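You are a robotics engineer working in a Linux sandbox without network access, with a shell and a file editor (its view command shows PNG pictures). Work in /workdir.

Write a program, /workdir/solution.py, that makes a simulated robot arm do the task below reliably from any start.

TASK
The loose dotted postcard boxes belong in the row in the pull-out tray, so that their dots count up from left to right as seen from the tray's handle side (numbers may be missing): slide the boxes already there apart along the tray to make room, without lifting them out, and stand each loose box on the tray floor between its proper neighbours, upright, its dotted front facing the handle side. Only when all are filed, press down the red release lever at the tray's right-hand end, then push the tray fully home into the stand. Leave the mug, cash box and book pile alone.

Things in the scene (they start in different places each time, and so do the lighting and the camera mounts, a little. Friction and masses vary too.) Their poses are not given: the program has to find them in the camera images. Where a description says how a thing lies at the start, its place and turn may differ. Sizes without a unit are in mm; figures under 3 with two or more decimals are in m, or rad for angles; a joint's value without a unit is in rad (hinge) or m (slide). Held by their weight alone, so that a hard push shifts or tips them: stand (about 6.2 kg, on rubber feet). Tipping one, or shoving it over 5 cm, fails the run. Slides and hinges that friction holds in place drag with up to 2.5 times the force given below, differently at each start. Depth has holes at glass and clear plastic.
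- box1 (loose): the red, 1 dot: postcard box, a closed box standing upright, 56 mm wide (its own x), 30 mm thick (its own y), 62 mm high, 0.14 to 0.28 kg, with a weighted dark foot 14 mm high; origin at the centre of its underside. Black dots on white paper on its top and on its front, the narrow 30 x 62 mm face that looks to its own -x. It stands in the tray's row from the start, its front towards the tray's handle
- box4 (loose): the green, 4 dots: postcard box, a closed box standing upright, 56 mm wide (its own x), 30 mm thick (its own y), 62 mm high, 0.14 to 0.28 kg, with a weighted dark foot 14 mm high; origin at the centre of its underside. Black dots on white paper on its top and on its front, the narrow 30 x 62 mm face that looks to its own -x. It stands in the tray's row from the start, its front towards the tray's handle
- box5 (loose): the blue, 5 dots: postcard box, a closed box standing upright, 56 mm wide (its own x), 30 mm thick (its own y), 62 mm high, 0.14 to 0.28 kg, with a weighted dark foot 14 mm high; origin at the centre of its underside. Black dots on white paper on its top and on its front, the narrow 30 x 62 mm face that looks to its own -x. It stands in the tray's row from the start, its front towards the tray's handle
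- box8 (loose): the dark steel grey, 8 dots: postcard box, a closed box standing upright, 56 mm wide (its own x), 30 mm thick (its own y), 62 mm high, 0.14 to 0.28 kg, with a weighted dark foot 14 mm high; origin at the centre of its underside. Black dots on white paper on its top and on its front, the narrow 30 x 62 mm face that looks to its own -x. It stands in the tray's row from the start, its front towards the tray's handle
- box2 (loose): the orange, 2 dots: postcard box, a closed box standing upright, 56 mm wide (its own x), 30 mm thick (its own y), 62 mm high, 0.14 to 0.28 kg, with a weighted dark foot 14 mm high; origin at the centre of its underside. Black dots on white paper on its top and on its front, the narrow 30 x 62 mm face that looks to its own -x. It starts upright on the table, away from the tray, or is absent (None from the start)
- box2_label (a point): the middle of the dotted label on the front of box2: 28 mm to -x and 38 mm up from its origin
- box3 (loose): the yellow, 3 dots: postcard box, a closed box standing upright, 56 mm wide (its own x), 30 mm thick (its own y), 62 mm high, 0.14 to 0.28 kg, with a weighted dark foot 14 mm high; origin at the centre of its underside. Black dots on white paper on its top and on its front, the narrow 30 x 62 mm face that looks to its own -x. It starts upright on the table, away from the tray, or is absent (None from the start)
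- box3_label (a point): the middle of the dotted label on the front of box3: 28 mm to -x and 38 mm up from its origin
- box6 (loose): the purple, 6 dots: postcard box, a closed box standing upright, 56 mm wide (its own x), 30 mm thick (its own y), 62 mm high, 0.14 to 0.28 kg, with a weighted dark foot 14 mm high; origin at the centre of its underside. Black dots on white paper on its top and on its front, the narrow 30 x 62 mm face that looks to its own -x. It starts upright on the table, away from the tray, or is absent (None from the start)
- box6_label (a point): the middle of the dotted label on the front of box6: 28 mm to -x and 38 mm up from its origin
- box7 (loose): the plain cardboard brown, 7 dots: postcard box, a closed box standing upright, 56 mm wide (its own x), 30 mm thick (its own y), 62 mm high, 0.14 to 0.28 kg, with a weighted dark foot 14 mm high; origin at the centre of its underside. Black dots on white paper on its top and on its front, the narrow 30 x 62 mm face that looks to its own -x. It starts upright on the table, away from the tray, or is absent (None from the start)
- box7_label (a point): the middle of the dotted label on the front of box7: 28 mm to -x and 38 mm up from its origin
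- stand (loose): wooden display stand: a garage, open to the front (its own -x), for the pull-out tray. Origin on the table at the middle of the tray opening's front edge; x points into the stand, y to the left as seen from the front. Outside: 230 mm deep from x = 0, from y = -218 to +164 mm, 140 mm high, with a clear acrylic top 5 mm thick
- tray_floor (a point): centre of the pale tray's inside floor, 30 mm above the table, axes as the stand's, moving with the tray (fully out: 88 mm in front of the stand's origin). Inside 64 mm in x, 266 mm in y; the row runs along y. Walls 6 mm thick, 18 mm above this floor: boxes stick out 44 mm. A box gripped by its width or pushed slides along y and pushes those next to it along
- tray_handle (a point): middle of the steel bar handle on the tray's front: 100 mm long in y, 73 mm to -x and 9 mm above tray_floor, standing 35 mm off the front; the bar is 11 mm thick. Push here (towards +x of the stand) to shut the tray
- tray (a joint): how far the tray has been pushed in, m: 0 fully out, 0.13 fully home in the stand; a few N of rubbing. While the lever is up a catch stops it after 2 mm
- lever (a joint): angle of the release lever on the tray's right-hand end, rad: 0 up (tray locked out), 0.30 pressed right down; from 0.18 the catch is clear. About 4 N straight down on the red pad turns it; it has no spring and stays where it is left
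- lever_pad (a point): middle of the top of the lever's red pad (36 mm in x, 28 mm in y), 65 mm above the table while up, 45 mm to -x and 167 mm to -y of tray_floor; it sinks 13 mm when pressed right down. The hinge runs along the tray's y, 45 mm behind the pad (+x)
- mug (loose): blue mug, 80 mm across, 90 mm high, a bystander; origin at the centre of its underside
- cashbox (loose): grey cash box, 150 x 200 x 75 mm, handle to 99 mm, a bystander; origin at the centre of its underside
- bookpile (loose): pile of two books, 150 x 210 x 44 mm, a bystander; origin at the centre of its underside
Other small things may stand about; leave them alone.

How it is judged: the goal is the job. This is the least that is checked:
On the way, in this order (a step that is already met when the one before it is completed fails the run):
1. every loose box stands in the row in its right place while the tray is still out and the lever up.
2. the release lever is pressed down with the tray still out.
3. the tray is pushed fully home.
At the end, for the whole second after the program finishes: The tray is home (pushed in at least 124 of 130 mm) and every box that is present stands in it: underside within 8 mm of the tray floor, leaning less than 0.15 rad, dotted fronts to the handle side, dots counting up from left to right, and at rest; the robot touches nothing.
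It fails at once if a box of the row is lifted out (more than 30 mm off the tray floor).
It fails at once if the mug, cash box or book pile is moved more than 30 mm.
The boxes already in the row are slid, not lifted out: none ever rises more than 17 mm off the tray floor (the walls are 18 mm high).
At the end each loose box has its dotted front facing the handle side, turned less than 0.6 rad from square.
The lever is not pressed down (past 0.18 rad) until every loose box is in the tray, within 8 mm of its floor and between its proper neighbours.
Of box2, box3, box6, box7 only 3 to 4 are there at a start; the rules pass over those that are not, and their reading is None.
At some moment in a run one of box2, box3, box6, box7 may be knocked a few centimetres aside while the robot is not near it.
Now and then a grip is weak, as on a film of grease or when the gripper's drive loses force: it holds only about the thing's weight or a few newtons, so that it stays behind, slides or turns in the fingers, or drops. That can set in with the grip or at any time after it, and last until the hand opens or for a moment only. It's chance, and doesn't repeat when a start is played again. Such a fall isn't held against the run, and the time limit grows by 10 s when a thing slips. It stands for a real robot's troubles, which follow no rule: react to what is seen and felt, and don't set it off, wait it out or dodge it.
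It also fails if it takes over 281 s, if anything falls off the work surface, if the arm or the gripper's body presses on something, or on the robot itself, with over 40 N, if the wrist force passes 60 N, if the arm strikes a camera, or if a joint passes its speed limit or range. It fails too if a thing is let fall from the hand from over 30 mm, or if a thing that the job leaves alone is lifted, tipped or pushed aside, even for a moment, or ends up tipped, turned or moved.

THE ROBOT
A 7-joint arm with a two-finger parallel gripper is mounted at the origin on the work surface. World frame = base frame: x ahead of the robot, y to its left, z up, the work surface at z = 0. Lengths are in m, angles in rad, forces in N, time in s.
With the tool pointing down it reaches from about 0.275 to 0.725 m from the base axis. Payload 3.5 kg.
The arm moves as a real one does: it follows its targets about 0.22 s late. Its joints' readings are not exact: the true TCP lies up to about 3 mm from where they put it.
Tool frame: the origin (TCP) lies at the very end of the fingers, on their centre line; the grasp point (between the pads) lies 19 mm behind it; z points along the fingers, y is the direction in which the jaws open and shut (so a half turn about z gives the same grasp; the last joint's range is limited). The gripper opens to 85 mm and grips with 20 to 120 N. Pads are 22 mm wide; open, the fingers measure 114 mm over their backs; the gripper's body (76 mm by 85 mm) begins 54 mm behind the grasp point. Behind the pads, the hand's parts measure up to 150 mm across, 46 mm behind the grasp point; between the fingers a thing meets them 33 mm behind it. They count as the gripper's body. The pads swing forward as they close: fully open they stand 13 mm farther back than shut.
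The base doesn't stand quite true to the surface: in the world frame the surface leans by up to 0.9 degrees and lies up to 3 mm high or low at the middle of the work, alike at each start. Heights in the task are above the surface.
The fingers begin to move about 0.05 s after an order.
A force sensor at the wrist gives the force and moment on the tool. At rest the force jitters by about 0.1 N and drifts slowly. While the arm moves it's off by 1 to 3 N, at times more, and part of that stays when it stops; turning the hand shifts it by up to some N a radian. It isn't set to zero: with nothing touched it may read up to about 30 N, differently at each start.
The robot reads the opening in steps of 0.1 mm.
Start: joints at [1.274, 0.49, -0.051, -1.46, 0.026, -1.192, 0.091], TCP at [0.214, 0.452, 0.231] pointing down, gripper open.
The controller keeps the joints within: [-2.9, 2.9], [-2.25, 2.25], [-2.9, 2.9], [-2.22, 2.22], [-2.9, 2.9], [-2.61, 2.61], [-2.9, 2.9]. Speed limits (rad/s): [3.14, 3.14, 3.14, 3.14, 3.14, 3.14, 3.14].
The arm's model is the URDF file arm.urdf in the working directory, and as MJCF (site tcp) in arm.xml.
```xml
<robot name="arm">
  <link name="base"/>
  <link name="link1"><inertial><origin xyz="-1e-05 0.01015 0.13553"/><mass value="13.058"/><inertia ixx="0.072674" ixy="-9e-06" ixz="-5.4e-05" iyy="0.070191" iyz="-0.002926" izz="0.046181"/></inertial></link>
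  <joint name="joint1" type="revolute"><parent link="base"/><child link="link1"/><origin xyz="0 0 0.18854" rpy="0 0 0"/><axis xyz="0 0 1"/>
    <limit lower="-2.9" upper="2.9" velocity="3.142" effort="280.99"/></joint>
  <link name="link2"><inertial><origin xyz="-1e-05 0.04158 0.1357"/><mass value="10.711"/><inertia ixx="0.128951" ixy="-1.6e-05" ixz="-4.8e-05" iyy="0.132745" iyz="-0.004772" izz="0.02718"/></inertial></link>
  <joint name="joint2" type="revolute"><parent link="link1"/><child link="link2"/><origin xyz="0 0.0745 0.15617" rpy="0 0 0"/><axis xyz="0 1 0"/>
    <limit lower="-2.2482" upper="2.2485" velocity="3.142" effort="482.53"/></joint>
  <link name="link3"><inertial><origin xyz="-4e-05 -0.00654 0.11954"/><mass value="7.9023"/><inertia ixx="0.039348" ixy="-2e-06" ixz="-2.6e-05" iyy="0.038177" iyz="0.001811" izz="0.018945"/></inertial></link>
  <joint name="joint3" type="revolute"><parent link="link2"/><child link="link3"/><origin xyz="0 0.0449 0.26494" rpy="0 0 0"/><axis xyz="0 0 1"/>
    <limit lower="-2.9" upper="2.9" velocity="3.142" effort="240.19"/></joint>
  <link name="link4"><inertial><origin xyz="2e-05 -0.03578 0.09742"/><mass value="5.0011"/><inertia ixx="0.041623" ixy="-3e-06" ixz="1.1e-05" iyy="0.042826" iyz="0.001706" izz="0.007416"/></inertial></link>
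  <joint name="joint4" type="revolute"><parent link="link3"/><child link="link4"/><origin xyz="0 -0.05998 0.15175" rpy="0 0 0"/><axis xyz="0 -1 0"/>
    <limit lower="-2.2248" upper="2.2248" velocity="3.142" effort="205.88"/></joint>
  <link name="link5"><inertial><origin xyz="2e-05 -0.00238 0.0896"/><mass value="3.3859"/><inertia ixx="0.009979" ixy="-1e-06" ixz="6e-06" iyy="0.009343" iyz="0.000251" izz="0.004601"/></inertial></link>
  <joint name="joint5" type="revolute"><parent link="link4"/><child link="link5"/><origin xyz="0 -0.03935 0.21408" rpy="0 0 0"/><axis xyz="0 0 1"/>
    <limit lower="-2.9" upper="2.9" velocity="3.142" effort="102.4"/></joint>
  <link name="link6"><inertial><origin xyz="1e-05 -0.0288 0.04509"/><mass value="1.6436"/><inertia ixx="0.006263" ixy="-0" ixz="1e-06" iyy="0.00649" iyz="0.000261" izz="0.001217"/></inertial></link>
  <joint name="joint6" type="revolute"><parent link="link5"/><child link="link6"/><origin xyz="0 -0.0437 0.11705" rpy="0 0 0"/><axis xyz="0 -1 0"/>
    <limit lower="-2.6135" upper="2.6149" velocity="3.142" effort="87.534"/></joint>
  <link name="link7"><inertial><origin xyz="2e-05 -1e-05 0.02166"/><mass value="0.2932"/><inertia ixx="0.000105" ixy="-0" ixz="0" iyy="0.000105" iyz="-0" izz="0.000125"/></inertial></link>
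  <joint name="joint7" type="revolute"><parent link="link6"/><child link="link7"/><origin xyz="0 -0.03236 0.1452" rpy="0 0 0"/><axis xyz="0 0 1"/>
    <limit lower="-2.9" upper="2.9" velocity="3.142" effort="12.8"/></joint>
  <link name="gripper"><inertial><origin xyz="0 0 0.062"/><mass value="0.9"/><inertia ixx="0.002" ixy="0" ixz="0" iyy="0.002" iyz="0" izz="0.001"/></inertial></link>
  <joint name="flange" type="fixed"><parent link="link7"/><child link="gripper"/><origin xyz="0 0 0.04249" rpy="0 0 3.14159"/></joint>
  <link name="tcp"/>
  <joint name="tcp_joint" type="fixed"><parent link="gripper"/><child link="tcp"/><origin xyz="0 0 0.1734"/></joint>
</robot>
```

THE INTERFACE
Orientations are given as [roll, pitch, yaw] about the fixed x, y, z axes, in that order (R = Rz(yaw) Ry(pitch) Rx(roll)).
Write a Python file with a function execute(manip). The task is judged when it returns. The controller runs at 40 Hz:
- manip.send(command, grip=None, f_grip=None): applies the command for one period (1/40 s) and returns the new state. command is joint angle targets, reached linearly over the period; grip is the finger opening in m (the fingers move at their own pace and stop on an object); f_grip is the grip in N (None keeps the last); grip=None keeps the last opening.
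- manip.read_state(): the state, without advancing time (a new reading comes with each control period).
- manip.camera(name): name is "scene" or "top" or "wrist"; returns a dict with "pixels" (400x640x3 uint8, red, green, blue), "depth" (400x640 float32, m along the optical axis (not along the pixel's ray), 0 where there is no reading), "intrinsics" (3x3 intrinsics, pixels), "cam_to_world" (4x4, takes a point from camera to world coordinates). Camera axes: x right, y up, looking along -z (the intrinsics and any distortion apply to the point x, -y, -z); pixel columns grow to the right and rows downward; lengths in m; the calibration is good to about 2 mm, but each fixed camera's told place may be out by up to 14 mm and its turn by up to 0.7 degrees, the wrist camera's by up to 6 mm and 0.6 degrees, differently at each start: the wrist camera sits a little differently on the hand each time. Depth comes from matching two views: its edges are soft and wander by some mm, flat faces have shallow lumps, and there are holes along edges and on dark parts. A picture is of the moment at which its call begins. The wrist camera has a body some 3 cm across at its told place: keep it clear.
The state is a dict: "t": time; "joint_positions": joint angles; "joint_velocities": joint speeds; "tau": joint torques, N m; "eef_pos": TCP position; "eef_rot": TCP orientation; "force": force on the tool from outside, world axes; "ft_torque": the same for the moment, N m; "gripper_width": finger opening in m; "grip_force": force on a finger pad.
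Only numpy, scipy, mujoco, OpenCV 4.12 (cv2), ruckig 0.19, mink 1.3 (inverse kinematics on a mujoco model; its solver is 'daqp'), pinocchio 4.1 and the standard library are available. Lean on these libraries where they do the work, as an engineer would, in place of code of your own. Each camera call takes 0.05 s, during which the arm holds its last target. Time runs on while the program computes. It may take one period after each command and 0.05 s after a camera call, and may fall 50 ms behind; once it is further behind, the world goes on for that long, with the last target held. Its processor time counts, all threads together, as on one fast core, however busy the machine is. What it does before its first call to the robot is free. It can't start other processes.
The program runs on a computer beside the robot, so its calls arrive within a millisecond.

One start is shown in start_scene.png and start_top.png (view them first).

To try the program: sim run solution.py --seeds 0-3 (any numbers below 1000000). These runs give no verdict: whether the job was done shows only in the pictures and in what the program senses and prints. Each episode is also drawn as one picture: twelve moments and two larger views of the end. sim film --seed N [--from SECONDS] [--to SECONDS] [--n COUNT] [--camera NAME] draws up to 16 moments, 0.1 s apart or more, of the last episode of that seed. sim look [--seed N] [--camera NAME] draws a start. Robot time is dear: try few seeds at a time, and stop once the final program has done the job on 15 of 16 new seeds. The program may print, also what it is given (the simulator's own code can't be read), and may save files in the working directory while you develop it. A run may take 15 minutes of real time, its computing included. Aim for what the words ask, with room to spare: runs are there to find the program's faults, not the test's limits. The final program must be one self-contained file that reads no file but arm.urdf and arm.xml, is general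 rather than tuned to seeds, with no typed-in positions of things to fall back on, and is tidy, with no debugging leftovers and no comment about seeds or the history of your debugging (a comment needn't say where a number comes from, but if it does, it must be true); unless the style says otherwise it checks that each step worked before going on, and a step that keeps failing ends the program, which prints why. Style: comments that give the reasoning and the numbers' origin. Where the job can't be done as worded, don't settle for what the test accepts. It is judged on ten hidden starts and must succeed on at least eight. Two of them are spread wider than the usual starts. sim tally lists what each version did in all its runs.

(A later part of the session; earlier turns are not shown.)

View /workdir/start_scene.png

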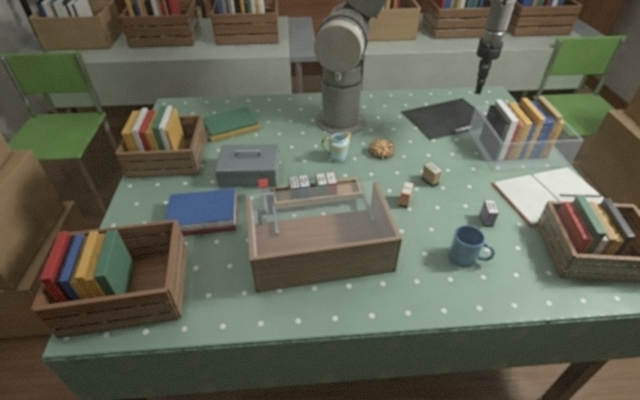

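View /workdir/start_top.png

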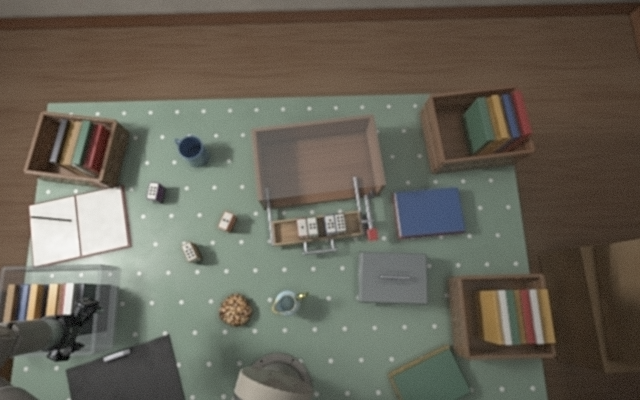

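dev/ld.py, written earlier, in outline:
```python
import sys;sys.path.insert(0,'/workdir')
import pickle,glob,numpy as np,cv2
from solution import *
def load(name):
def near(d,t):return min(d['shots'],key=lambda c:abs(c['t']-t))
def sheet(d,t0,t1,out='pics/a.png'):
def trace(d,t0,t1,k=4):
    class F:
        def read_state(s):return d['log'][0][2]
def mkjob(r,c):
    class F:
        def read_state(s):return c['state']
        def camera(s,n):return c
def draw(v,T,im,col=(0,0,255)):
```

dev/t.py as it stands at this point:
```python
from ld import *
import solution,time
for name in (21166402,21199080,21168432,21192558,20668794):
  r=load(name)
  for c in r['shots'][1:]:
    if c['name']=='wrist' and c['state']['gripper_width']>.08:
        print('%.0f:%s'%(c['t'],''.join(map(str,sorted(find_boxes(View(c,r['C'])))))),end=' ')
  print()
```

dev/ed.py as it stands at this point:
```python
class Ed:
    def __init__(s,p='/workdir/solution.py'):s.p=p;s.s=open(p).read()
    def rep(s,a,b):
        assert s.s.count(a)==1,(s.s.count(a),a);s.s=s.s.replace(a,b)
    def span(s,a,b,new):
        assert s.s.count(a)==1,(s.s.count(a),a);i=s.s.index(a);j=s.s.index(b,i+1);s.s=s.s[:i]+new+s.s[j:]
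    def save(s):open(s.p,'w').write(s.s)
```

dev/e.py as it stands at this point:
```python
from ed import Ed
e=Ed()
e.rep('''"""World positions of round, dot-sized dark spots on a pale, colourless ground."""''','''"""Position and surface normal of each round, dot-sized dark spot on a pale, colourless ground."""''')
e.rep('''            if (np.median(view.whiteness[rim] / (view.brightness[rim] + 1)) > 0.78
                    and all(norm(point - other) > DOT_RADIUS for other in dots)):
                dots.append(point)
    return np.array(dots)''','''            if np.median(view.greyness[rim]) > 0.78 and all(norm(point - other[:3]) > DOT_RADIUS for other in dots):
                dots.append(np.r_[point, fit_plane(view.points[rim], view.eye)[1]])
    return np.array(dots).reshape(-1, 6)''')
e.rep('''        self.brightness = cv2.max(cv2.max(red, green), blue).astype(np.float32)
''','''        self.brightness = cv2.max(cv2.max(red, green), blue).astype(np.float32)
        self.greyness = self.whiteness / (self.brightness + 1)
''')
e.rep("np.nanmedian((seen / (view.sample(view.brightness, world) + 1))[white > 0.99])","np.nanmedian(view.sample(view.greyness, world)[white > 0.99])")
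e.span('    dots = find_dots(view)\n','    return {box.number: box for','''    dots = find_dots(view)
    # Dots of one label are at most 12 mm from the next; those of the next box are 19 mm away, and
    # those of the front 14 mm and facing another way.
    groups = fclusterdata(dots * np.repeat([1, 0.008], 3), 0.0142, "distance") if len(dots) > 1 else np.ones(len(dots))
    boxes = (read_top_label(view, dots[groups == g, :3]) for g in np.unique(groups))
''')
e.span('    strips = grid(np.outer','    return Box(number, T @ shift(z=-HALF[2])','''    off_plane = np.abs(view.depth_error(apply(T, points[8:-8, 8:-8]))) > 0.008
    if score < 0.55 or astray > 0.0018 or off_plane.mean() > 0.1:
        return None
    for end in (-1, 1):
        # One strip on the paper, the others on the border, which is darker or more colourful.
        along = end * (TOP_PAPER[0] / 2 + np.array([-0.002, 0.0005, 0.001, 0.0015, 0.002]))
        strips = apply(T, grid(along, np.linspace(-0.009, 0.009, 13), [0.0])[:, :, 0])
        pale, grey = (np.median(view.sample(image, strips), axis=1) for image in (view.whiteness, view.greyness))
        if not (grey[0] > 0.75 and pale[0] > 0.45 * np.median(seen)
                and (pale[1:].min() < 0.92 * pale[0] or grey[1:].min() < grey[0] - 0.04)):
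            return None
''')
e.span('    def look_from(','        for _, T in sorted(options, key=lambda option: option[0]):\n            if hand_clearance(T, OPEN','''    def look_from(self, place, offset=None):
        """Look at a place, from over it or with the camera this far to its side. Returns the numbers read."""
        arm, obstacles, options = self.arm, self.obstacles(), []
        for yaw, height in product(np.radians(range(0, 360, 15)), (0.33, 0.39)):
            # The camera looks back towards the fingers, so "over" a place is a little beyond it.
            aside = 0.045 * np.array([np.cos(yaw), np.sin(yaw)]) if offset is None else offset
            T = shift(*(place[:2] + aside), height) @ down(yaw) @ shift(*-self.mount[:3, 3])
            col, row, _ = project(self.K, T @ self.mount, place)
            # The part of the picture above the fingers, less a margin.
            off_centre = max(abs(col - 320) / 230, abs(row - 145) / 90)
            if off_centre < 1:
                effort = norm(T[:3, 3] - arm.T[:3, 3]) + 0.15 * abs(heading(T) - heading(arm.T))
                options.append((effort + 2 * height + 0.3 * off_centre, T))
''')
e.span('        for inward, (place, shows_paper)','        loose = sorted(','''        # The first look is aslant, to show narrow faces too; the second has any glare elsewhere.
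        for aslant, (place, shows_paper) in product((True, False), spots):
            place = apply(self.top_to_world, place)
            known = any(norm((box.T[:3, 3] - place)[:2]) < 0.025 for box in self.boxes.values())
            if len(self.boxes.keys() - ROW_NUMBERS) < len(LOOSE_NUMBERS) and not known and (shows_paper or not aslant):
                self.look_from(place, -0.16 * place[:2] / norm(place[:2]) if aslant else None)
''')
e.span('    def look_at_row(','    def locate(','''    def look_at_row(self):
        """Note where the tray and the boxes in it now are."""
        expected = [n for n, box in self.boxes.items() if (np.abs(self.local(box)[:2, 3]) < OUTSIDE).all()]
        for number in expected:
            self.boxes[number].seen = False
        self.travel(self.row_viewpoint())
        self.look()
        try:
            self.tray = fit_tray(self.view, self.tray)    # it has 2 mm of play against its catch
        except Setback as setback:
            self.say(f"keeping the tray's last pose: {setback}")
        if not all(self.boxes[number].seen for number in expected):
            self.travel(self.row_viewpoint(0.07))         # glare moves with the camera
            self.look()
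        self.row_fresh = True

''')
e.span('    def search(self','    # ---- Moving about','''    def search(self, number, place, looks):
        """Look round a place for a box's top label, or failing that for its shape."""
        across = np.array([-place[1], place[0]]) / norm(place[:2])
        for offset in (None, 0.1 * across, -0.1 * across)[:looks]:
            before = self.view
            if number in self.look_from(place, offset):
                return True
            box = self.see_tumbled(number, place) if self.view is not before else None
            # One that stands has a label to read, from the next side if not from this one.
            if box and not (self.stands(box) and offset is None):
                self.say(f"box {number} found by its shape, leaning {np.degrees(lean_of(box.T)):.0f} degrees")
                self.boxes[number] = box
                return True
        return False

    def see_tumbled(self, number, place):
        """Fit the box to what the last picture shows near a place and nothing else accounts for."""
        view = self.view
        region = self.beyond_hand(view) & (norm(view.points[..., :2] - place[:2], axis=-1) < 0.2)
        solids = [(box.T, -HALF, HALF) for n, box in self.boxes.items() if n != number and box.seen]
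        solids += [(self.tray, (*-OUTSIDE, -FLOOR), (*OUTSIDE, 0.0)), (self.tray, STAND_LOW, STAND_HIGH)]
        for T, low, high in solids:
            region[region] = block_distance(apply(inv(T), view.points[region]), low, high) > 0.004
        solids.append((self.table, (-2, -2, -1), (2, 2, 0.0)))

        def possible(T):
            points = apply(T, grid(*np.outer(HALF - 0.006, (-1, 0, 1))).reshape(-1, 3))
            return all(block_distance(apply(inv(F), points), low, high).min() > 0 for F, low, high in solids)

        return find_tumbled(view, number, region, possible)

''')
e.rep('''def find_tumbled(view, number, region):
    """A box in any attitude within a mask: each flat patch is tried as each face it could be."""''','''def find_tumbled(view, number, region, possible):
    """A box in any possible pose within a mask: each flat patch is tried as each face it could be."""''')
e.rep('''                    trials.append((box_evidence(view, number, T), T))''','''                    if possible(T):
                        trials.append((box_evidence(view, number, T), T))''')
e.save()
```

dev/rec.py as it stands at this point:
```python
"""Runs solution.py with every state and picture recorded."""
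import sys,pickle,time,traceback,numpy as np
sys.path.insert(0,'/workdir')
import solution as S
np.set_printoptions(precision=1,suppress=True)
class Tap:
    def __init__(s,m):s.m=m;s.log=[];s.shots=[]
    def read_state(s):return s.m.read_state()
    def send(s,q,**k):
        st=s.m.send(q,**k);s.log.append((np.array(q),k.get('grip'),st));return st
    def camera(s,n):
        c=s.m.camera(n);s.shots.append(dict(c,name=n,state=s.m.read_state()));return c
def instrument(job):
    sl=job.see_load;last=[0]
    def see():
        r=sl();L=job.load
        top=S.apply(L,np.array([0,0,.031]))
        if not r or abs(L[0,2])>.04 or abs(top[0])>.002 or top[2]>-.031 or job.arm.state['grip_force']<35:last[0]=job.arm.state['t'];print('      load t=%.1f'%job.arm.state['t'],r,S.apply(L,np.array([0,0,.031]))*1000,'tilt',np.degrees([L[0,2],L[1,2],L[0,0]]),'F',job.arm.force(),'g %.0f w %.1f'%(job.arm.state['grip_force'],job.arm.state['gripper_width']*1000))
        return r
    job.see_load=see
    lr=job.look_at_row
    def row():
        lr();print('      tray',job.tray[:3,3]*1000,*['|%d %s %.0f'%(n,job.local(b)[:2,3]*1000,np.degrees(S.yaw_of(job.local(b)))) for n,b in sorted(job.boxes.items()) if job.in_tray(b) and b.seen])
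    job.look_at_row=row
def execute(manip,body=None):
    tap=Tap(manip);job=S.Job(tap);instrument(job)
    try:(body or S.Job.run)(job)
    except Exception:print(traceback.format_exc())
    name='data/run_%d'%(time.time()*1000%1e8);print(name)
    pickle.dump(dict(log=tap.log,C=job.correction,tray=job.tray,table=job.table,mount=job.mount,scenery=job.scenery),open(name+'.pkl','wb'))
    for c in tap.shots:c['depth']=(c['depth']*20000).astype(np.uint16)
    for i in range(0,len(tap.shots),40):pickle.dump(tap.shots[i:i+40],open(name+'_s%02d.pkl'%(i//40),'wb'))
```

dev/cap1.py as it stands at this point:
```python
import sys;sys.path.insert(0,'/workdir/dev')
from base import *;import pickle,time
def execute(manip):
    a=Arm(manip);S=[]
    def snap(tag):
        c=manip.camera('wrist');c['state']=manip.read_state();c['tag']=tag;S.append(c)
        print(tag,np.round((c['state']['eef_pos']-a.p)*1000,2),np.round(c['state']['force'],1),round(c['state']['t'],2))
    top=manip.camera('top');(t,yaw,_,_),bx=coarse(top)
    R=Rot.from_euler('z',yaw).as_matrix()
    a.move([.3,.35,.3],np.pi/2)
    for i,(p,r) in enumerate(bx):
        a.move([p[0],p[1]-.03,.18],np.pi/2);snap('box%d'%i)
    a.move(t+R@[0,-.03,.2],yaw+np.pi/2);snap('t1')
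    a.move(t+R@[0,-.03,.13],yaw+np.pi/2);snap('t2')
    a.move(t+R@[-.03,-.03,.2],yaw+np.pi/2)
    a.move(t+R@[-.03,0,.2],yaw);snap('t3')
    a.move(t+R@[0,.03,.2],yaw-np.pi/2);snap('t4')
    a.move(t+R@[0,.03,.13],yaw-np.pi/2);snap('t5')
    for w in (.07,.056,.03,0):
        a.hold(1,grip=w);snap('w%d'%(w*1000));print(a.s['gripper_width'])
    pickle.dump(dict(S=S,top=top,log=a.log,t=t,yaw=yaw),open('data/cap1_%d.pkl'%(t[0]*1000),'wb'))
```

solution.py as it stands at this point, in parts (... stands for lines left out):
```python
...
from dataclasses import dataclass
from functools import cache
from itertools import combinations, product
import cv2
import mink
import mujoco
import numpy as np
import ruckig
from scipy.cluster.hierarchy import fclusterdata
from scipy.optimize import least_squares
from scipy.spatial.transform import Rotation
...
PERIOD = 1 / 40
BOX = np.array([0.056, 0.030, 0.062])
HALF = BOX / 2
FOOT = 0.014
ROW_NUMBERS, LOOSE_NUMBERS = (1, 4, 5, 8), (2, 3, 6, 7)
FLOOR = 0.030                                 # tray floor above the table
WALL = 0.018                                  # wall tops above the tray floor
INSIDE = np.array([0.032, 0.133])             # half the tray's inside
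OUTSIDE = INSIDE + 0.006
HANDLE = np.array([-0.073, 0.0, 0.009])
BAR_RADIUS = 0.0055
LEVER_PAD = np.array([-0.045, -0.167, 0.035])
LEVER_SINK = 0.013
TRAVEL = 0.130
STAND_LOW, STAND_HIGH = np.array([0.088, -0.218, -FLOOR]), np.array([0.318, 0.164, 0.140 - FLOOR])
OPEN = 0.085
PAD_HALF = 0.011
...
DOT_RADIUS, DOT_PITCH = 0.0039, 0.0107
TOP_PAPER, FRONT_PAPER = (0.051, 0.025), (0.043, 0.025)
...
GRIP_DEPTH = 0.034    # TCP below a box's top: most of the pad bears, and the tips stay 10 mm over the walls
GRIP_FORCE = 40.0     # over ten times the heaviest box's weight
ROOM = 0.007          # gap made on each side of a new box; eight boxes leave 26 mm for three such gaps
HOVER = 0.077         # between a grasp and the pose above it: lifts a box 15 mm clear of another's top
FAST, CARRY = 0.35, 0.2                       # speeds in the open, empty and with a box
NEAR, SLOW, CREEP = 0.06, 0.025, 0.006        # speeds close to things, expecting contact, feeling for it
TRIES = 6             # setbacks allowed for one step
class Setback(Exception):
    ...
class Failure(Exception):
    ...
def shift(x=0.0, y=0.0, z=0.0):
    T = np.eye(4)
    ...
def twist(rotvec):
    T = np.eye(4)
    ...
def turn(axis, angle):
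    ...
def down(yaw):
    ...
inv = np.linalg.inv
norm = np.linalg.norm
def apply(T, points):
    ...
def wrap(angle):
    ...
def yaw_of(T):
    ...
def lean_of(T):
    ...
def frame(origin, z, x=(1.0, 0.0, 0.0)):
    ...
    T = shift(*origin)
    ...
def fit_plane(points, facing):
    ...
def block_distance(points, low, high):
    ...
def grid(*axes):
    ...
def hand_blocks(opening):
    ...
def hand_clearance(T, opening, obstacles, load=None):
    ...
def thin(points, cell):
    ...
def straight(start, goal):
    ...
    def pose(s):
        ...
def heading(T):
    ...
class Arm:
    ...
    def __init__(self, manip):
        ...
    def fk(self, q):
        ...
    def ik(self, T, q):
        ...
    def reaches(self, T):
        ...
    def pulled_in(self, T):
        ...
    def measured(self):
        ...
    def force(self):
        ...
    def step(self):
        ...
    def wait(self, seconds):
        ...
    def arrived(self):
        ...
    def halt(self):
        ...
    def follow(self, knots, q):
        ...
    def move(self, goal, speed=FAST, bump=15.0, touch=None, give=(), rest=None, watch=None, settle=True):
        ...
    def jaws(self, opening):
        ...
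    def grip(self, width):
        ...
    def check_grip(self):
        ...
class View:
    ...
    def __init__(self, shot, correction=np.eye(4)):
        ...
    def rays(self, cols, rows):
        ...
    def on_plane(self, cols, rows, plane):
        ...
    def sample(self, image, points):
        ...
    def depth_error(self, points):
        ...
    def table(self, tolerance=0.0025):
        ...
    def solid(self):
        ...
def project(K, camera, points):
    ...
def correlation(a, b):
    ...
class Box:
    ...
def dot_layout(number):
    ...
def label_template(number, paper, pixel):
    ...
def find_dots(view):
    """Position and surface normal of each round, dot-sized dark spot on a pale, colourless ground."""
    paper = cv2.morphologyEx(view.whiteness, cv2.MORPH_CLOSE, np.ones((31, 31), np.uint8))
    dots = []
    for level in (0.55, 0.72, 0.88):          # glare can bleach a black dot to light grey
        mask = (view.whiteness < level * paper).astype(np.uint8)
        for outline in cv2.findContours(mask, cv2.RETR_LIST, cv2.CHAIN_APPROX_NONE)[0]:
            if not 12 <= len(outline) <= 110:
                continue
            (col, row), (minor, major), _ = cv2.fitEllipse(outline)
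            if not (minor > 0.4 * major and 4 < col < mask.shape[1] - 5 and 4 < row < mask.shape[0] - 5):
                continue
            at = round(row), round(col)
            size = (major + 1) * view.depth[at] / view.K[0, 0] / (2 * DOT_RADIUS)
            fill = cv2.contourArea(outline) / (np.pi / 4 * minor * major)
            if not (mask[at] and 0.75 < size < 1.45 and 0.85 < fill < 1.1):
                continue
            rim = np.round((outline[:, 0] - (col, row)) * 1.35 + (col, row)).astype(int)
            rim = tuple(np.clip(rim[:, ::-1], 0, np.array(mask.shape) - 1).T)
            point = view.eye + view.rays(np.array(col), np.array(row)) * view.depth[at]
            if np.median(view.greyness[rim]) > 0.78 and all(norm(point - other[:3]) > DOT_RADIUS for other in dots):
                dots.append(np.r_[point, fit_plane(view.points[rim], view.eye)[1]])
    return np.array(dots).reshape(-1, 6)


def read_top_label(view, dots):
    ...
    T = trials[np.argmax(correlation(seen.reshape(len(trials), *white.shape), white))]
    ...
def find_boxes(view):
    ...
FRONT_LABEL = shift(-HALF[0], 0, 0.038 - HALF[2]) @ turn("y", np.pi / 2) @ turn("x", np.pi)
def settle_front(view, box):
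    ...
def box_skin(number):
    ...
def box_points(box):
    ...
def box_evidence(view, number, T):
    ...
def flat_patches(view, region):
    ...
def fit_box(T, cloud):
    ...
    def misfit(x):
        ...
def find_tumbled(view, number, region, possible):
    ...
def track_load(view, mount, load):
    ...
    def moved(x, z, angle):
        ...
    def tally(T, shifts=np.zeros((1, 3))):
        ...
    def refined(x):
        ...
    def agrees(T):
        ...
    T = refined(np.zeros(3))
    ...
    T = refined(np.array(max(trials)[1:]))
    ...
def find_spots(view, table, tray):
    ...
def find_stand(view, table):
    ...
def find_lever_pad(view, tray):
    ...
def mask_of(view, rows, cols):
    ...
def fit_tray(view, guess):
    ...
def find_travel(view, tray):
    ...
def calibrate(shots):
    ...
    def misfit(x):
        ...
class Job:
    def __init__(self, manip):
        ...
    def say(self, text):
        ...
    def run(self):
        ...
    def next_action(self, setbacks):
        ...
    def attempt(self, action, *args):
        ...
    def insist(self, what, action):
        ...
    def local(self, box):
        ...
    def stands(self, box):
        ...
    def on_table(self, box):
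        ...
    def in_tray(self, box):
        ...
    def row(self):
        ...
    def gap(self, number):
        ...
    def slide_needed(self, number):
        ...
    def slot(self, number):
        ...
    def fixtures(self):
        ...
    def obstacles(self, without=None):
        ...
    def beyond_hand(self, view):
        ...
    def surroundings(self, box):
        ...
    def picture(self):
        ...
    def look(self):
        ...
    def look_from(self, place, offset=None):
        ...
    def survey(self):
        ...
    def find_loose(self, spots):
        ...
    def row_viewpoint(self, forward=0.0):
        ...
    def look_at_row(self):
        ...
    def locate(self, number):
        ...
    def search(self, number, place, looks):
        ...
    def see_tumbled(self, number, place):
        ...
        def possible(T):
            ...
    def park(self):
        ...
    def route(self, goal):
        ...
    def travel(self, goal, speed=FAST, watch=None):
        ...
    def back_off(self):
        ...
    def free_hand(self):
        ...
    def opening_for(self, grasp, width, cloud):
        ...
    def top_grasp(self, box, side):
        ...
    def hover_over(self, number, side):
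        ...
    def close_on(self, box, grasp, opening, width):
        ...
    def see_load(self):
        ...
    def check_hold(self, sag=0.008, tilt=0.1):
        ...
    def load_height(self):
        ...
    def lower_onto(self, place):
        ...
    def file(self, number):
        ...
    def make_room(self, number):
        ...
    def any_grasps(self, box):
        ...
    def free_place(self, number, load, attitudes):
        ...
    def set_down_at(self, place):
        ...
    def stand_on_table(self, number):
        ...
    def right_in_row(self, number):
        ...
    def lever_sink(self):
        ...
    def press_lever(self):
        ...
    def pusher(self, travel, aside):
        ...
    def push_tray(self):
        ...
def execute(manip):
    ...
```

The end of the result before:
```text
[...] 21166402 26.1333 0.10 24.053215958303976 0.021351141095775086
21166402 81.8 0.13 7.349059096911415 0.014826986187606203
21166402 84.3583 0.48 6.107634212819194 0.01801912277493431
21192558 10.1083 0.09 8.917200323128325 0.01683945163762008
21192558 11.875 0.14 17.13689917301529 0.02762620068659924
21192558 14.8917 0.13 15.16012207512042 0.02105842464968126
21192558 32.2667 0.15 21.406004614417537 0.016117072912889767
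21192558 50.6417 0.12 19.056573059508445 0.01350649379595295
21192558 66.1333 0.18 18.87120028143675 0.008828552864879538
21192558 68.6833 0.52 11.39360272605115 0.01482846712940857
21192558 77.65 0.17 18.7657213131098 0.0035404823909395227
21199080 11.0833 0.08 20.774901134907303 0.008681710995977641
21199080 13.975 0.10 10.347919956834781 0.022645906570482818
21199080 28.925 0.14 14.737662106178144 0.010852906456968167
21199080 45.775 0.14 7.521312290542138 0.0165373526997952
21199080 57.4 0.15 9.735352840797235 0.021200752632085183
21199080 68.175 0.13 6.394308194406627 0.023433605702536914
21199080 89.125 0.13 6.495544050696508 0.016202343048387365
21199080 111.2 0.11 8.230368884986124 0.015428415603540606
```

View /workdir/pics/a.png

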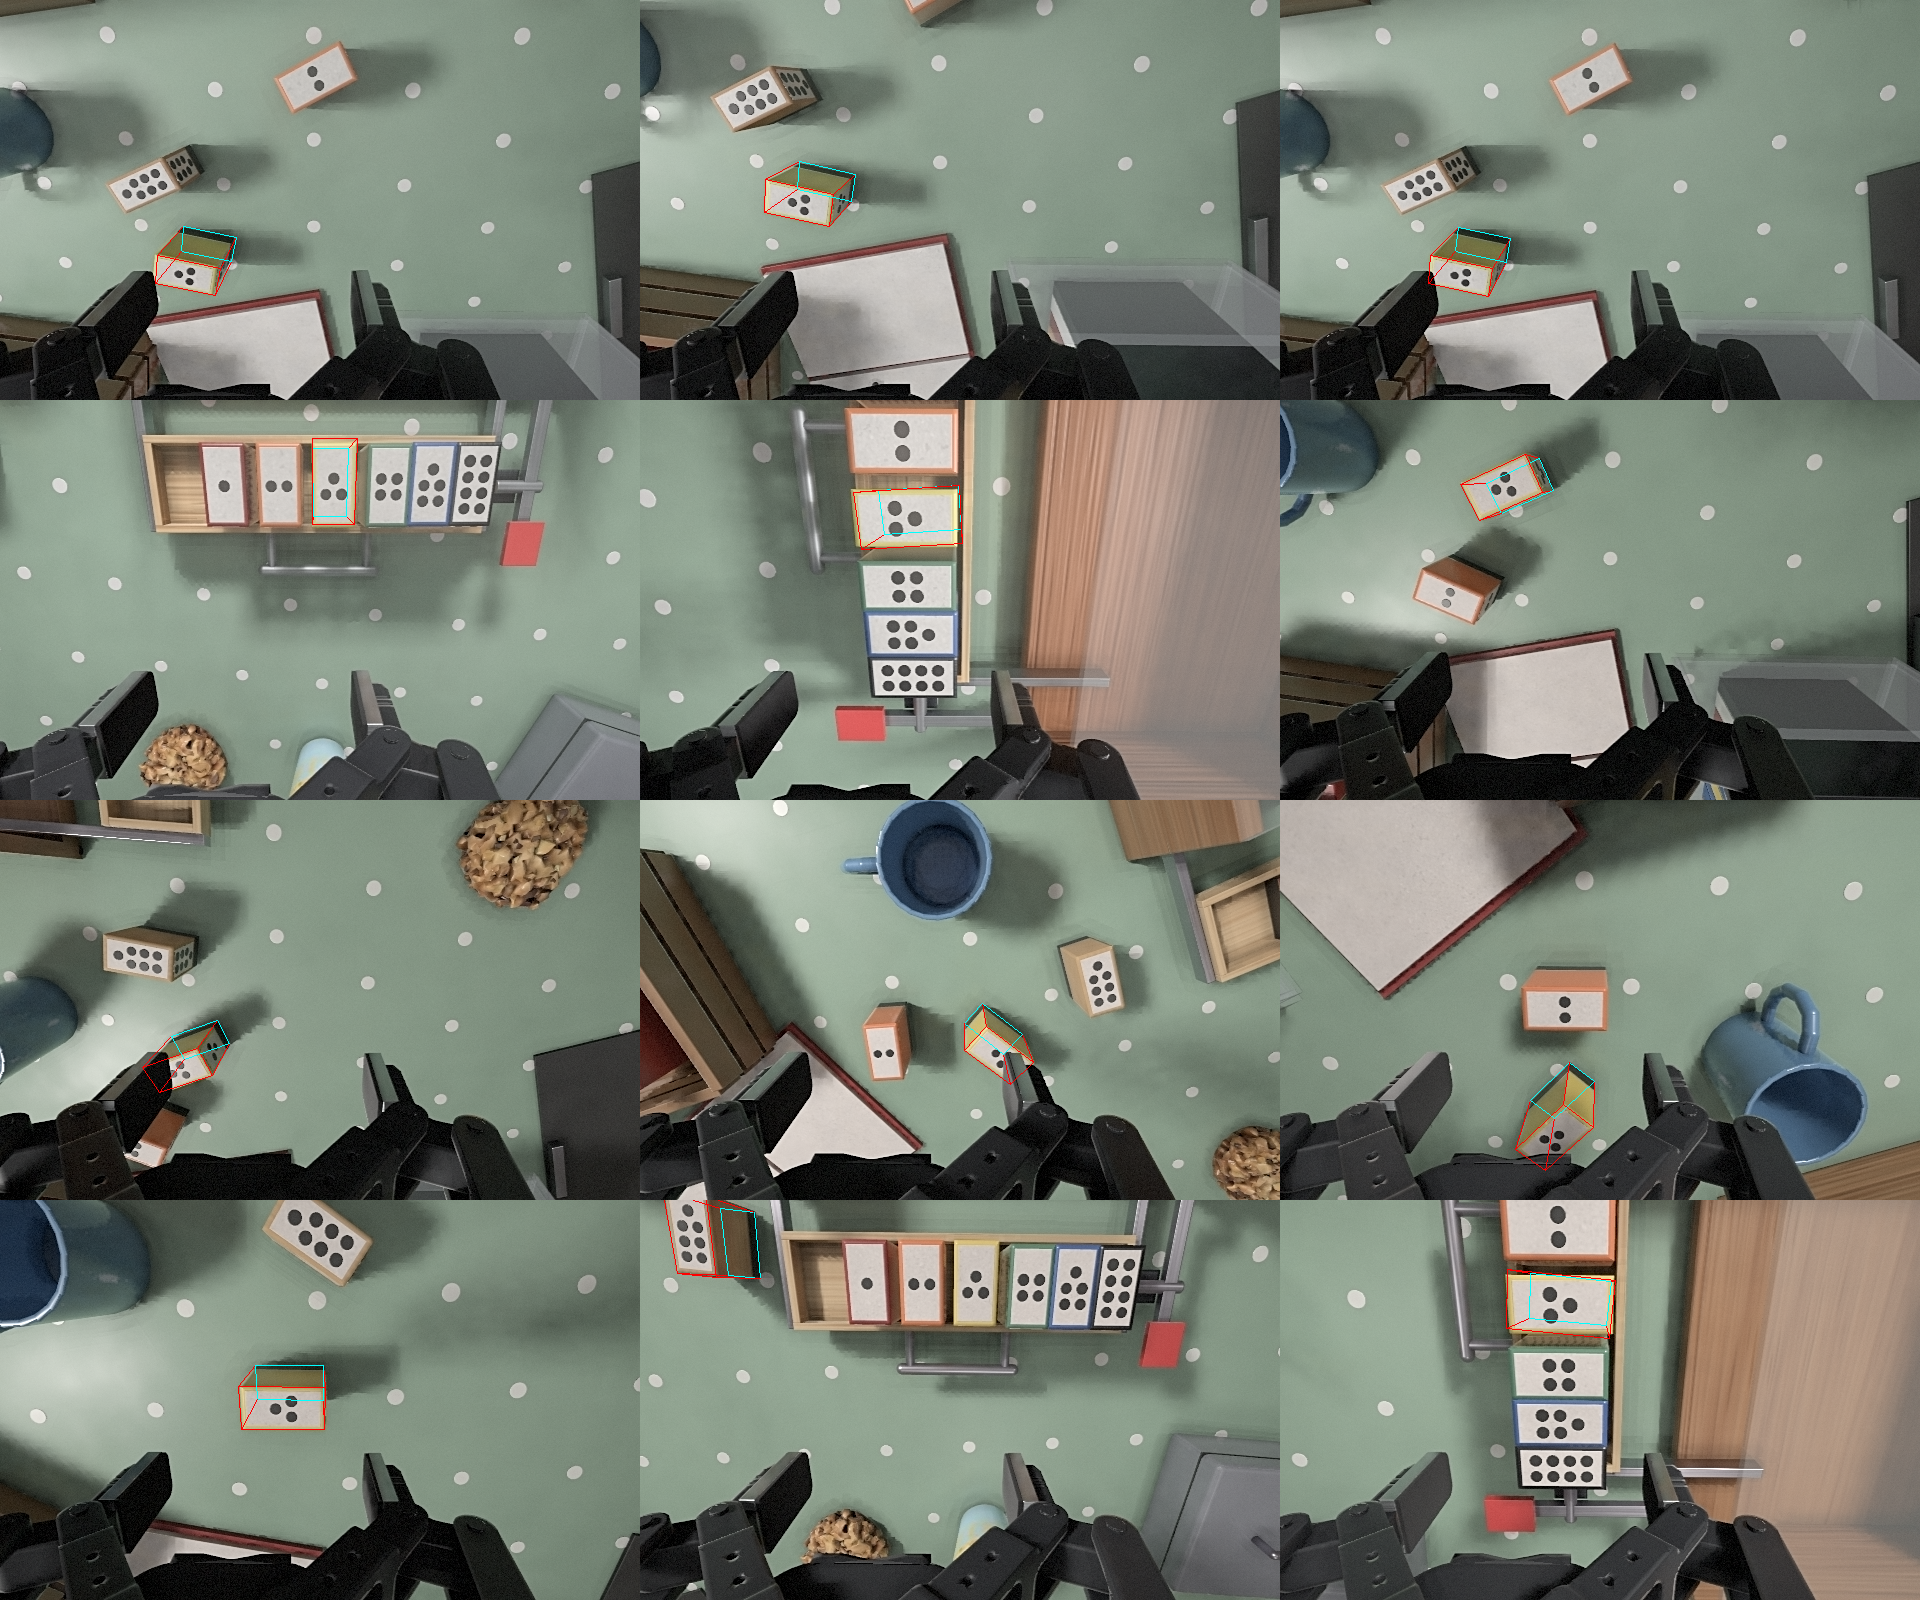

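```bash
cd /workdir; cat > dev/t.py <<'E'
from ld import *
import solution,inspect
from collections import defaultdict
H=defaultdict(list)
for name in (21166402,21199080,21168432,21192558,20668794,20704593):
  r=load(name)
  for c in r['shots'][1:]:
    if c['name']=='wrist' and c['state']['gripper_width']>.08:
        v=View(c,r['C'])
        if name==21166402 and abs(c['t']-11.38)<.1:
            d=find_dots(v);print(np.c_[np.array(project(v.K,v.T,d[:,:3])).T[:,:2],d[:,:3]*1000,d[:,3:]*10,fclusterdata(d * np.repeat([1, 0.008], 3), 0.0142, "distance")])
        for n,b in find_boxes(v).items():
            P=[]
            for nrm,pts,br in box_skin(n)[2:4]:
                s=apply(inv(b.T),v.eye)-nrm*HALF
                if s@nrm/norm(s)>.2:
                    W=apply(b.T,pts);m=(abs(v.depth_error(W))<.005)&(br==.7)
                    if m.sum()>100:
                        rgb=np.median(v.sample(v.rgb.astype('f4'),W)[m],0);H[n].append(cv2.cvtColor(rgb[None,None].astype('f4'),cv2.COLOR_RGB2HSV)[0,0]*[1,100,1])
for n in sorted(H):print(n,len(H[n]),np.percentile(H[n],[0,50,100],axis=0).T.tolist().__repr__()[:0],*np.percentile(H[n],[0,10,50,90,100],axis=0).T.round(0))
E
python3 dev/t.py
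```

```text
[[380.4 291.6 403.8 394.1 215.9  -4.2  -9.1   0.1   3. ]
 [164.  210.6 558.6 418.7  59.3  -0.3   0.7  10.    2. ]
 [152.  201.9 568.2 411.3  58.2   0.   -0.1  10.    2. ]
 [165.  198.7 556.5 408.2  58.9  -0.   -0.4  10.    2. ]
 [120.2 103.6 579.8 331.1  59.    1.1   0.1   9.9   1. ]
 [131.9  97.9 568.6 326.7  62.    0.1  -0.3  10.    1. ]
 [100.8  95.7 594.8 325.3  57.1  -0.    0.3  10.    1. ]
 [112.2  90.  582.8 321.   61.2   0.3   0.6  10.    1. ]
 [123.6  84.3 574.2 317.   60.    0.6   0.   10.    1. ]
 [108.8 109.4 588.9 335.3  60.    1.1  -0.2   9.9   1. ]
 [ 93.4 108.3 601.  334.5  59.3   0.4  -0.3  10.    1. ]
 [629.8 139.4 130.3 366.5   6.2  -0.4  -0.7  10.    4. ]
 [131.3  98.  570.8 326.9  58.6  -0.1  -1.    9.9   1. ]]
1 21  [ 3. 10. 12. 25. 26.] [47. 51. 67. 70. 71.] [ 87.  91.  97. 149. 168.]
2 13  [20. 20. 22. 26. 26.] [37. 39. 47. 56. 59.] [ 97.  98. 131. 190. 195.]
3 15  [46. 48. 50. 58. 62.] [30. 35. 45. 48. 49.] [ 90. 113. 120. 215. 216.]
4 15  [ 46.  51. 174. 195. 202.] [ 3.  4. 15. 29. 40.] [45. 45. 64. 72. 73.]
5 6  [ 25.  81. 217. 236. 251.] [ 1.  8. 17. 29. 34.] [52. 60. 75. 84. 86.]
6 11  [ 19. 284. 289. 300. 323.] [15. 16. 24. 30. 32.] [ 58.  62.  75. 137. 164.]
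7 20  [ 4.  7. 31. 36. 37.] [20. 21. 32. 49. 52.] [ 38.  41.  74. 179. 180.]
8 25  [ 8. 19. 31. 33. 33.] [16. 18. 30. 46. 49.] [ 29.  30.  50.  71. 113.]
```

```bash
cd /workdir; cat > dev/e.py <<'E'
from ed import Ed
e=Ed()
e.span("            point = view.eye + view.rays(np.array(col)","    return np.array(dots).reshape",'''            # The paper round a dot has better depth than the dark dot itself.
            point = view.eye + view.rays(np.array(col), np.array(row)) * np.median(view.depth[rim])
            if np.median(view.greyness[rim]) > 0.78 and not taken[at]:
                cv2.fillPoly(taken, [outline], 1)
                dots.append(np.r_[point, fit_plane(view.points[rim], view.eye)[1]])
''')
e.rep("    dots = []\n","    dots, taken = [], np.zeros(paper.shape, np.uint8)\n")
e.save()
e=Ed('/workdir/dev/rec.py')
e.rep("        st=s.m.send(q,**k);","        if s.hook:k=s.hook(k)\n        if s.log and 276<s.log[-1][2]['t']:raise TimeoutError\n        st=s.m.send(q,**k);")
e.rep("s.shots=[]","s.shots=[];s.hook=None")
e.rep("def execute(manip,body=None):\n    tap=Tap(manip);job=S.Job(tap);instrument(job)\n","""def dropper(job,where):
    where=list(where);until=[0]
    def hook(k):
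        st=job.arm.state
        if where and job.held in S.LOOSE_NUMBERS and job.arm.held_width and st['eef_pos'][2]>.115 and st['t']>until[0]+2 and job.row_fresh and job.on_table(job.boxes[job.held]):
            if np.linalg.norm(st['eef_pos'][:2]-job.slot(job.held)[:2,3])<where[0]:
                print('   DROP',where.pop(0),'t %.1f'%st['t'],S.apply(S.inv(job.tray),st['eef_pos'])*1000);until[0]=st['t']+.2
        return dict(k,grip=.066) if st['t']<until[0] else k
    return hook
def execute(manip,body=None,drops=()):
    tap=Tap(manip);job=S.Job(tap);instrument(job)
    if drops:tap.hook=dropper(job,drops)
""")
e.save()
E
python3 dev/e.py; mk(){ printf "import sys;sys.path.insert(0,'/workdir/dev')\nimport rec\ndef execute(m):rec.execute(m,drops=$2)\n" > dev/m_$1.py; }
mk a "[.22,.15,.11]"; mk b "[.08,.05,.025]"
(sim run dev/m_a.py --seeds 6,7 > a.log 2>&1 &  sim run dev/m_b.py --seeds 8,9 > b.log 2>&1; wait); cat a.log b.log; rm a.log b.log
```

```text
seed 6: ran (92.16 s, 7.83 s of it while the program computed)
  peaks (forces smoothed over 0.04 s; joint_speed as a share of its limit): {'wrist_N': 7.9, 'joint_speed': 0.54}
  printed:
    [ 11.2 s] loose boxes: [2, 6, 7]
    [ 20.5 s] box 4 slid -48 mm
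          tray [ 557.4 -181.9   34.6] |1 [-0.  83.6] -0 |4 [-0.3  6.3] -0 |5 [  0.7 -24. ] -0 |8 [  0.6 -53.7] -0
    [ 25.4 s] setback: box 2 has moved
       DROP 0.22 t 37.4 [  2.8 261.5 107.4]
          load t=37.6 False [  0.    0.  -33.6] tilt [0.3 0.  0. ] F [-10.1  25.9   3.3] g 0 w 63.5
    [ 37.6 s] setback: box 2 is not seen in the hand
          tray [ 557.3 -182.3   34.6] |1 [-0.2 83.9] 0 |4 [-0.3  6.3] 0 |5 [  0.8 -23.4] 0 |8 [  0.9 -53.3] 0
    [ 56.4 s] box 5 slid +80 mm
          tray [ 557.4 -182.    34.6] |1 [ -0.1 113.2] -0 |4 [-1.4 83.1] -0 |5 [-1.2 53. ] -0 |8 [  0.8 -53.8] 0
       DROP 0.15 t 71.3 [-38.1 161.  107.5]
          load t=71.6 False [ -0.    0.  -33.4] tilt [-0.1  0.   0. ] F [-10.5  27.6   4. ] g 0 w 60.2
    [ 71.6 s] setback: box 6 is not seen in the hand
          tray [ 557.4 -182.1   34.6] |1 [ -0.  113.1] -0 |4 [-1.6 83.2] -0 |5 [-1.3 53.1] -0 |8 [  0.9 -53.5] 0
    [ 78.5 s] box 6 found by its shape, leaning 89 degrees
    [ 80.2 s] box 6 found by its shape, leaning 90 degrees
    [ 80.2 s] setback: a place is out of the arm's reach
    [ 82.0 s] box 6 found by its shape, leaning 89 degrees
    [ 82.0 s] setback: a place is out of the arm's reach
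    [ 83.8 s] box 6 found by its shape, leaning 89 degrees
    [ 83.8 s] setback: a place is out of the arm's reach
    [ 85.9 s] box 6 found by its shape, leaning 89 degrees
    [ 85.9 s] setback: a place is out of the arm's reach
    [ 87.9 s] box 6 found by its shape, leaning 89 degrees
    [ 87.9 s] setback: a place is out of the arm's reach
    [ 89.5 s] box 6 found by its shape, leaning 89 degrees
    [ 89.5 s] setback: a place is out of the arm's reach
    Traceback (most recent call last):
      File "/workdir/dev/rec.py", line 39, in execute
        try:(body or S.Job.run)(job)
            ~~~~~~~~~~~~~~~~~~~^^^^^
      File "/workdir/solution.py", line 888, in run
        raise Failure(f"box {number} gave trouble {setbacks[number]} times")
    solution.Failure: box 6 gave trouble 7 times
    
    data/run_21492911
seed 7: ran (72.21 s, 10.96 s of it while the program computed)
  peaks (forces smoothed over 0.04 s; joint_speed as a share of its limit): {'wrist_N': 8.53, 'joint_speed': 0.54}
  printed:
    [ 11.6 s] loose boxes: [2, 3, 6, 7]
          load t=18.6 True [  0.1   0.  -33.6] tilt [0.2 0.  0. ] F [  5.8 -16.7   3.2] g 19 w 55.7
          load t=18.9 True [  0.4   0.  -34.2] tilt [-1.1  0.   0. ] F [  5.6 -17.1   1.1] g 19 w 55.7
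          load t=19.1 True [  0.3   0.  -34.2] tilt [-2.3  0.   0. ] F [  6.  -17.4   0.2] g 19 w 55.7
          load t=20.1 True [  2.1   0.  -33.1] tilt [-0.4  0.   0. ] F [  5.2 -14.6   0.6] g 51 w 55.2
          load t=20.4 True [  2.2   0.  -32.9] tilt [0. 0. 0.] F [  5.4 -14.9   0.3] g 51 w 55.2
          load t=20.6 True [  2.   0. -33.] tilt [-0.3  0.   0. ] F [  5.4 -15.7   0.4] g 51 w 55.2
    [ 22.6 s] box 4 slid -86 mm
          tray [495.8  -0.3  30.9] |1 [ -0.2 104.3] 0 |4 [-0.4 -8.8] 0 |5 [  0.1 -39.1] 0 |8 [  0.5 -68.9] 0
       DROP 0.22 t 35.1 [-18.2 276.8 107.8]
          load t=35.3 False [ -0.1   0.  -33.4] tilt [0.1 0.  0. ] F [  4.5 -16.6   2.2] g 0 w 65.9
    [ 35.3 s] setback: box 2 is not seen in the hand
          load t=35.8 False [ -0.1   0.  -33.4] tilt [0.1 0.  0. ] F [  4.8 -17.2   2. ] g 0 w 18.9
    [ 36.0 s] setback while freeing the hand: the box slipped out of the fingers
       DROP 0.15 t 48.2 [-31.7 211.1 105.9]
          load t=48.4 True [2.4 0.  3.3] tilt [1.8 0.  0. ] F [  3.8 -16.7   2.3] g 0 w 65.8
    [ 48.4 s] setback: box 2 has shifted in the fingers
          load t=48.9 False [2.4 0.  3.3] tilt [1.8 0.  0. ] F [  4.6 -17.6   1.4] g 0 w 18.9
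    [ 49.1 s] setback while freeing the hand: the box slipped out of the fingers
          tray [496.   -0.   30.9] |1 [ -0.1 104.1] 0 |4 [-0.5 -9.1] -0 |5 [ -0.1 -39.2] 0 |8 [  0.2 -69. ] 0
    [ 54.0 s] box 2 found by its shape, leaning 90 degrees
    [ 57.1 s] box 2 found by its shape, leaning 90 degrees
    [ 57.1 s] setback: there is no way to take hold of box 2
    [ 60.8 s] box 2 found by its shape, leaning 90 degrees
    [ 60.8 s] setback: there is no way to take hold of box 2
    [ 63.3 s] box 2 found by its shape, leaning 90 degrees
    [ 63.3 s] setback: there is no way to take hold of box 2
    [ 65.9 s] box 2 found by its shape, leaning 90 degrees
    [ 65.9 s] setback: there is no way to take hold of box 2
    [ 68.6 s] box 2 found by its shape, leaning 89 degrees
    [ 68.6 s] setback: there is no way to take hold of box 2
    Traceback (most recent call last):
      File "/workdir/dev/rec.py", line 39, in execute
        try:(body or S.Job.run)(job)
            ~~~~~~~~~~~~~~~~~~~^^^^^
      File "/workdir/solution.py", line 888, in run
        raise Failure(f"box {number} gave trouble {setbacks[number]} times")
    solution.Failure: box 2 gave trouble 7 times
    
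    data/run_21467499
seed 6 drawn, picture: /workdir/pics/film_20_6.png
seed 7 drawn, picture: /workdir/pics/film_20_7.png
2 run
seed 8: ran (66.72 s, 19.14 s of it while the program computed)
  peaks (forces smoothed over 0.04 s; joint_speed as a share of its limit): {'wrist_N': 7.21, 'joint_speed': 0.54}
  printed:
    [ 12.5 s] loose boxes: [2, 3, 6, 7]
    [ 23.9 s] box 4 slid -85 mm
          tray [ 574.4 -101.1   31.7] |1 [ 0.  62.3] -0 |4 [ -0.3 -51.6] 0 |5 [  0.  -81.5] 0 |8 [   0.1 -111.4] 0
       DROP 0.08 t 36.9 [-11.3  94.  107.1]
          load t=37.1 True [  7.7  -0.  -16.6] tilt [1.9 0.  0. ] F [-0.   1.9 16.6] g 0 w 65.9
    [ 37.1 s] setback: box 2 has shifted in the fingers
          load t=37.6 False [  7.7  -0.  -16.6] tilt [1.9 0.  0. ] F [-0.2  1.7 16. ] g 0 w 18.9
    [ 37.8 s] setback while freeing the hand: the box slipped out of the fingers
          tray [ 574.6 -101.4   31.6] |1 [-0.  61.1] -3 |4 [ -0.3 -51.2] 0 |5 [ -0.2 -81.4] 0 |8 [   0. -111.] 0
    [ 43.0 s] setback: there is no way to take hold of box 2
    [ 47.3 s] setback: there is no way to take hold of box 2
    [ 51.1 s] setback: there is no way to take hold of box 2
    [ 54.9 s] setback: there is no way to take hold of box 2
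    [ 58.5 s] setback: there is no way to take hold of box 2
    [ 62.1 s] setback: there is no way to take hold of box 2
    Traceback (most recent call last):
      File "/workdir/dev/rec.py", line 39, in execute
        try:(body or S.Job.run)(job)
            ~~~~~~~~~~~~~~~~~~~^^^^^
      File "/workdir/solution.py", line 888, in run
        raise Failure(f"box {number} gave trouble {setbacks[number]} times")
    solution.Failure: box 2 gave trouble 7 times
    
    data/run_21471344
seed 9: ran (78.48 s, 12.32 s of it while the program computed)
  peaks (forces smoothed over 0.04 s; joint_speed as a share of its limit): {'wrist_N': 8.73, 'joint_speed': 0.54}
  printed:
    [ 12.9 s] loose boxes: [2, 3, 6, 7]
    [ 24.1 s] box 4 slid -85 mm
          tray [ 564.9 -223.9   31.9] |1 [  0.2 108.7] 0 |4 [ 0.4 -5.8] 1 |5 [  1.4 -35.7] 0 |8 [  1.5 -66. ] 0
       DROP 0.08 t 38.1 [ -6.5 147.8 105.6]
          load t=38.2 True [  5.9   0.  -18.1] tilt [4. 0. 0.] F [-10.   -4.6 -14. ] g 0 w 64.6
    [ 38.2 s] setback: box 2 has shifted in the fingers
          load t=38.7 False [  5.9   0.  -18.1] tilt [4. 0. 0.] F [ -9.8  -6.3 -14.3] g 0 w 18.9
    [ 38.9 s] setback while freeing the hand: the box slipped out of the fingers
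          tray [ 565.  -224.3   31.9] |1 [ -0.3 109.2] 0 |4 [ 0.4 -5.2] 0 |5 [  1.5 -35.7] 1 |8 [  1.6 -65.4] 0
       DROP 0.05 t 54.2 [  8.5 117.8 106.2]
          load t=54.5 False [ -0.1   0.  -33.8] tilt [-0.5  0.   0. ] F [ -9.8  -7.3 -15.1] g 0 w 63.5
    [ 54.5 s] setback: box 2 is not seen in the hand
          tray [ 564.9 -224.    31.9] |1 [  0.1 108.6] 0 |4 [ 0.5 -5.7] 0 |5 [  1.4 -36. ] 1 |8 [  1.7 -65.7] 0
    [ 61.3 s] box 2 found by its shape, leaning 89 degrees
    [ 62.7 s] box 2 found by its shape, leaning 90 degrees
    [ 62.7 s] setback: there is no way to take hold of box 2
    [ 65.5 s] box 2 found by its shape, leaning 90 degrees
    [ 65.5 s] setback: there is no way to take hold of box 2
    [ 68.4 s] box 2 found by its shape, leaning 89 degrees
    [ 68.4 s] setback: there is no way to take hold of box 2
    [ 71.6 s] box 2 found by its shape, leaning 89 degrees
    [ 71.6 s] setback: there is no way to take hold of box 2
    [ 74.8 s] box 2 found by its shape, leaning 90 degrees
    [ 74.8 s] setback: there is no way to take hold of box 2
    Traceback (most recent call last):
      File "/workdir/dev/rec.py", line 39, in execute
        try:(body or S.Job.run)(job)
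            ~~~~~~~~~~~~~~~~~~~^^^^^
      File "/workdir/solution.py", line 888, in run
        raise Failure(f"box {number} gave trouble {setbacks[number]} times")
    solution.Failure: box 2 gave trouble 7 times
    
    data/run_21483896
seed 8 drawn, picture: /workdir/pics/film_22_8.png
seed 9 drawn, picture: /workdir/pics/film_22_9.png
2 run
```

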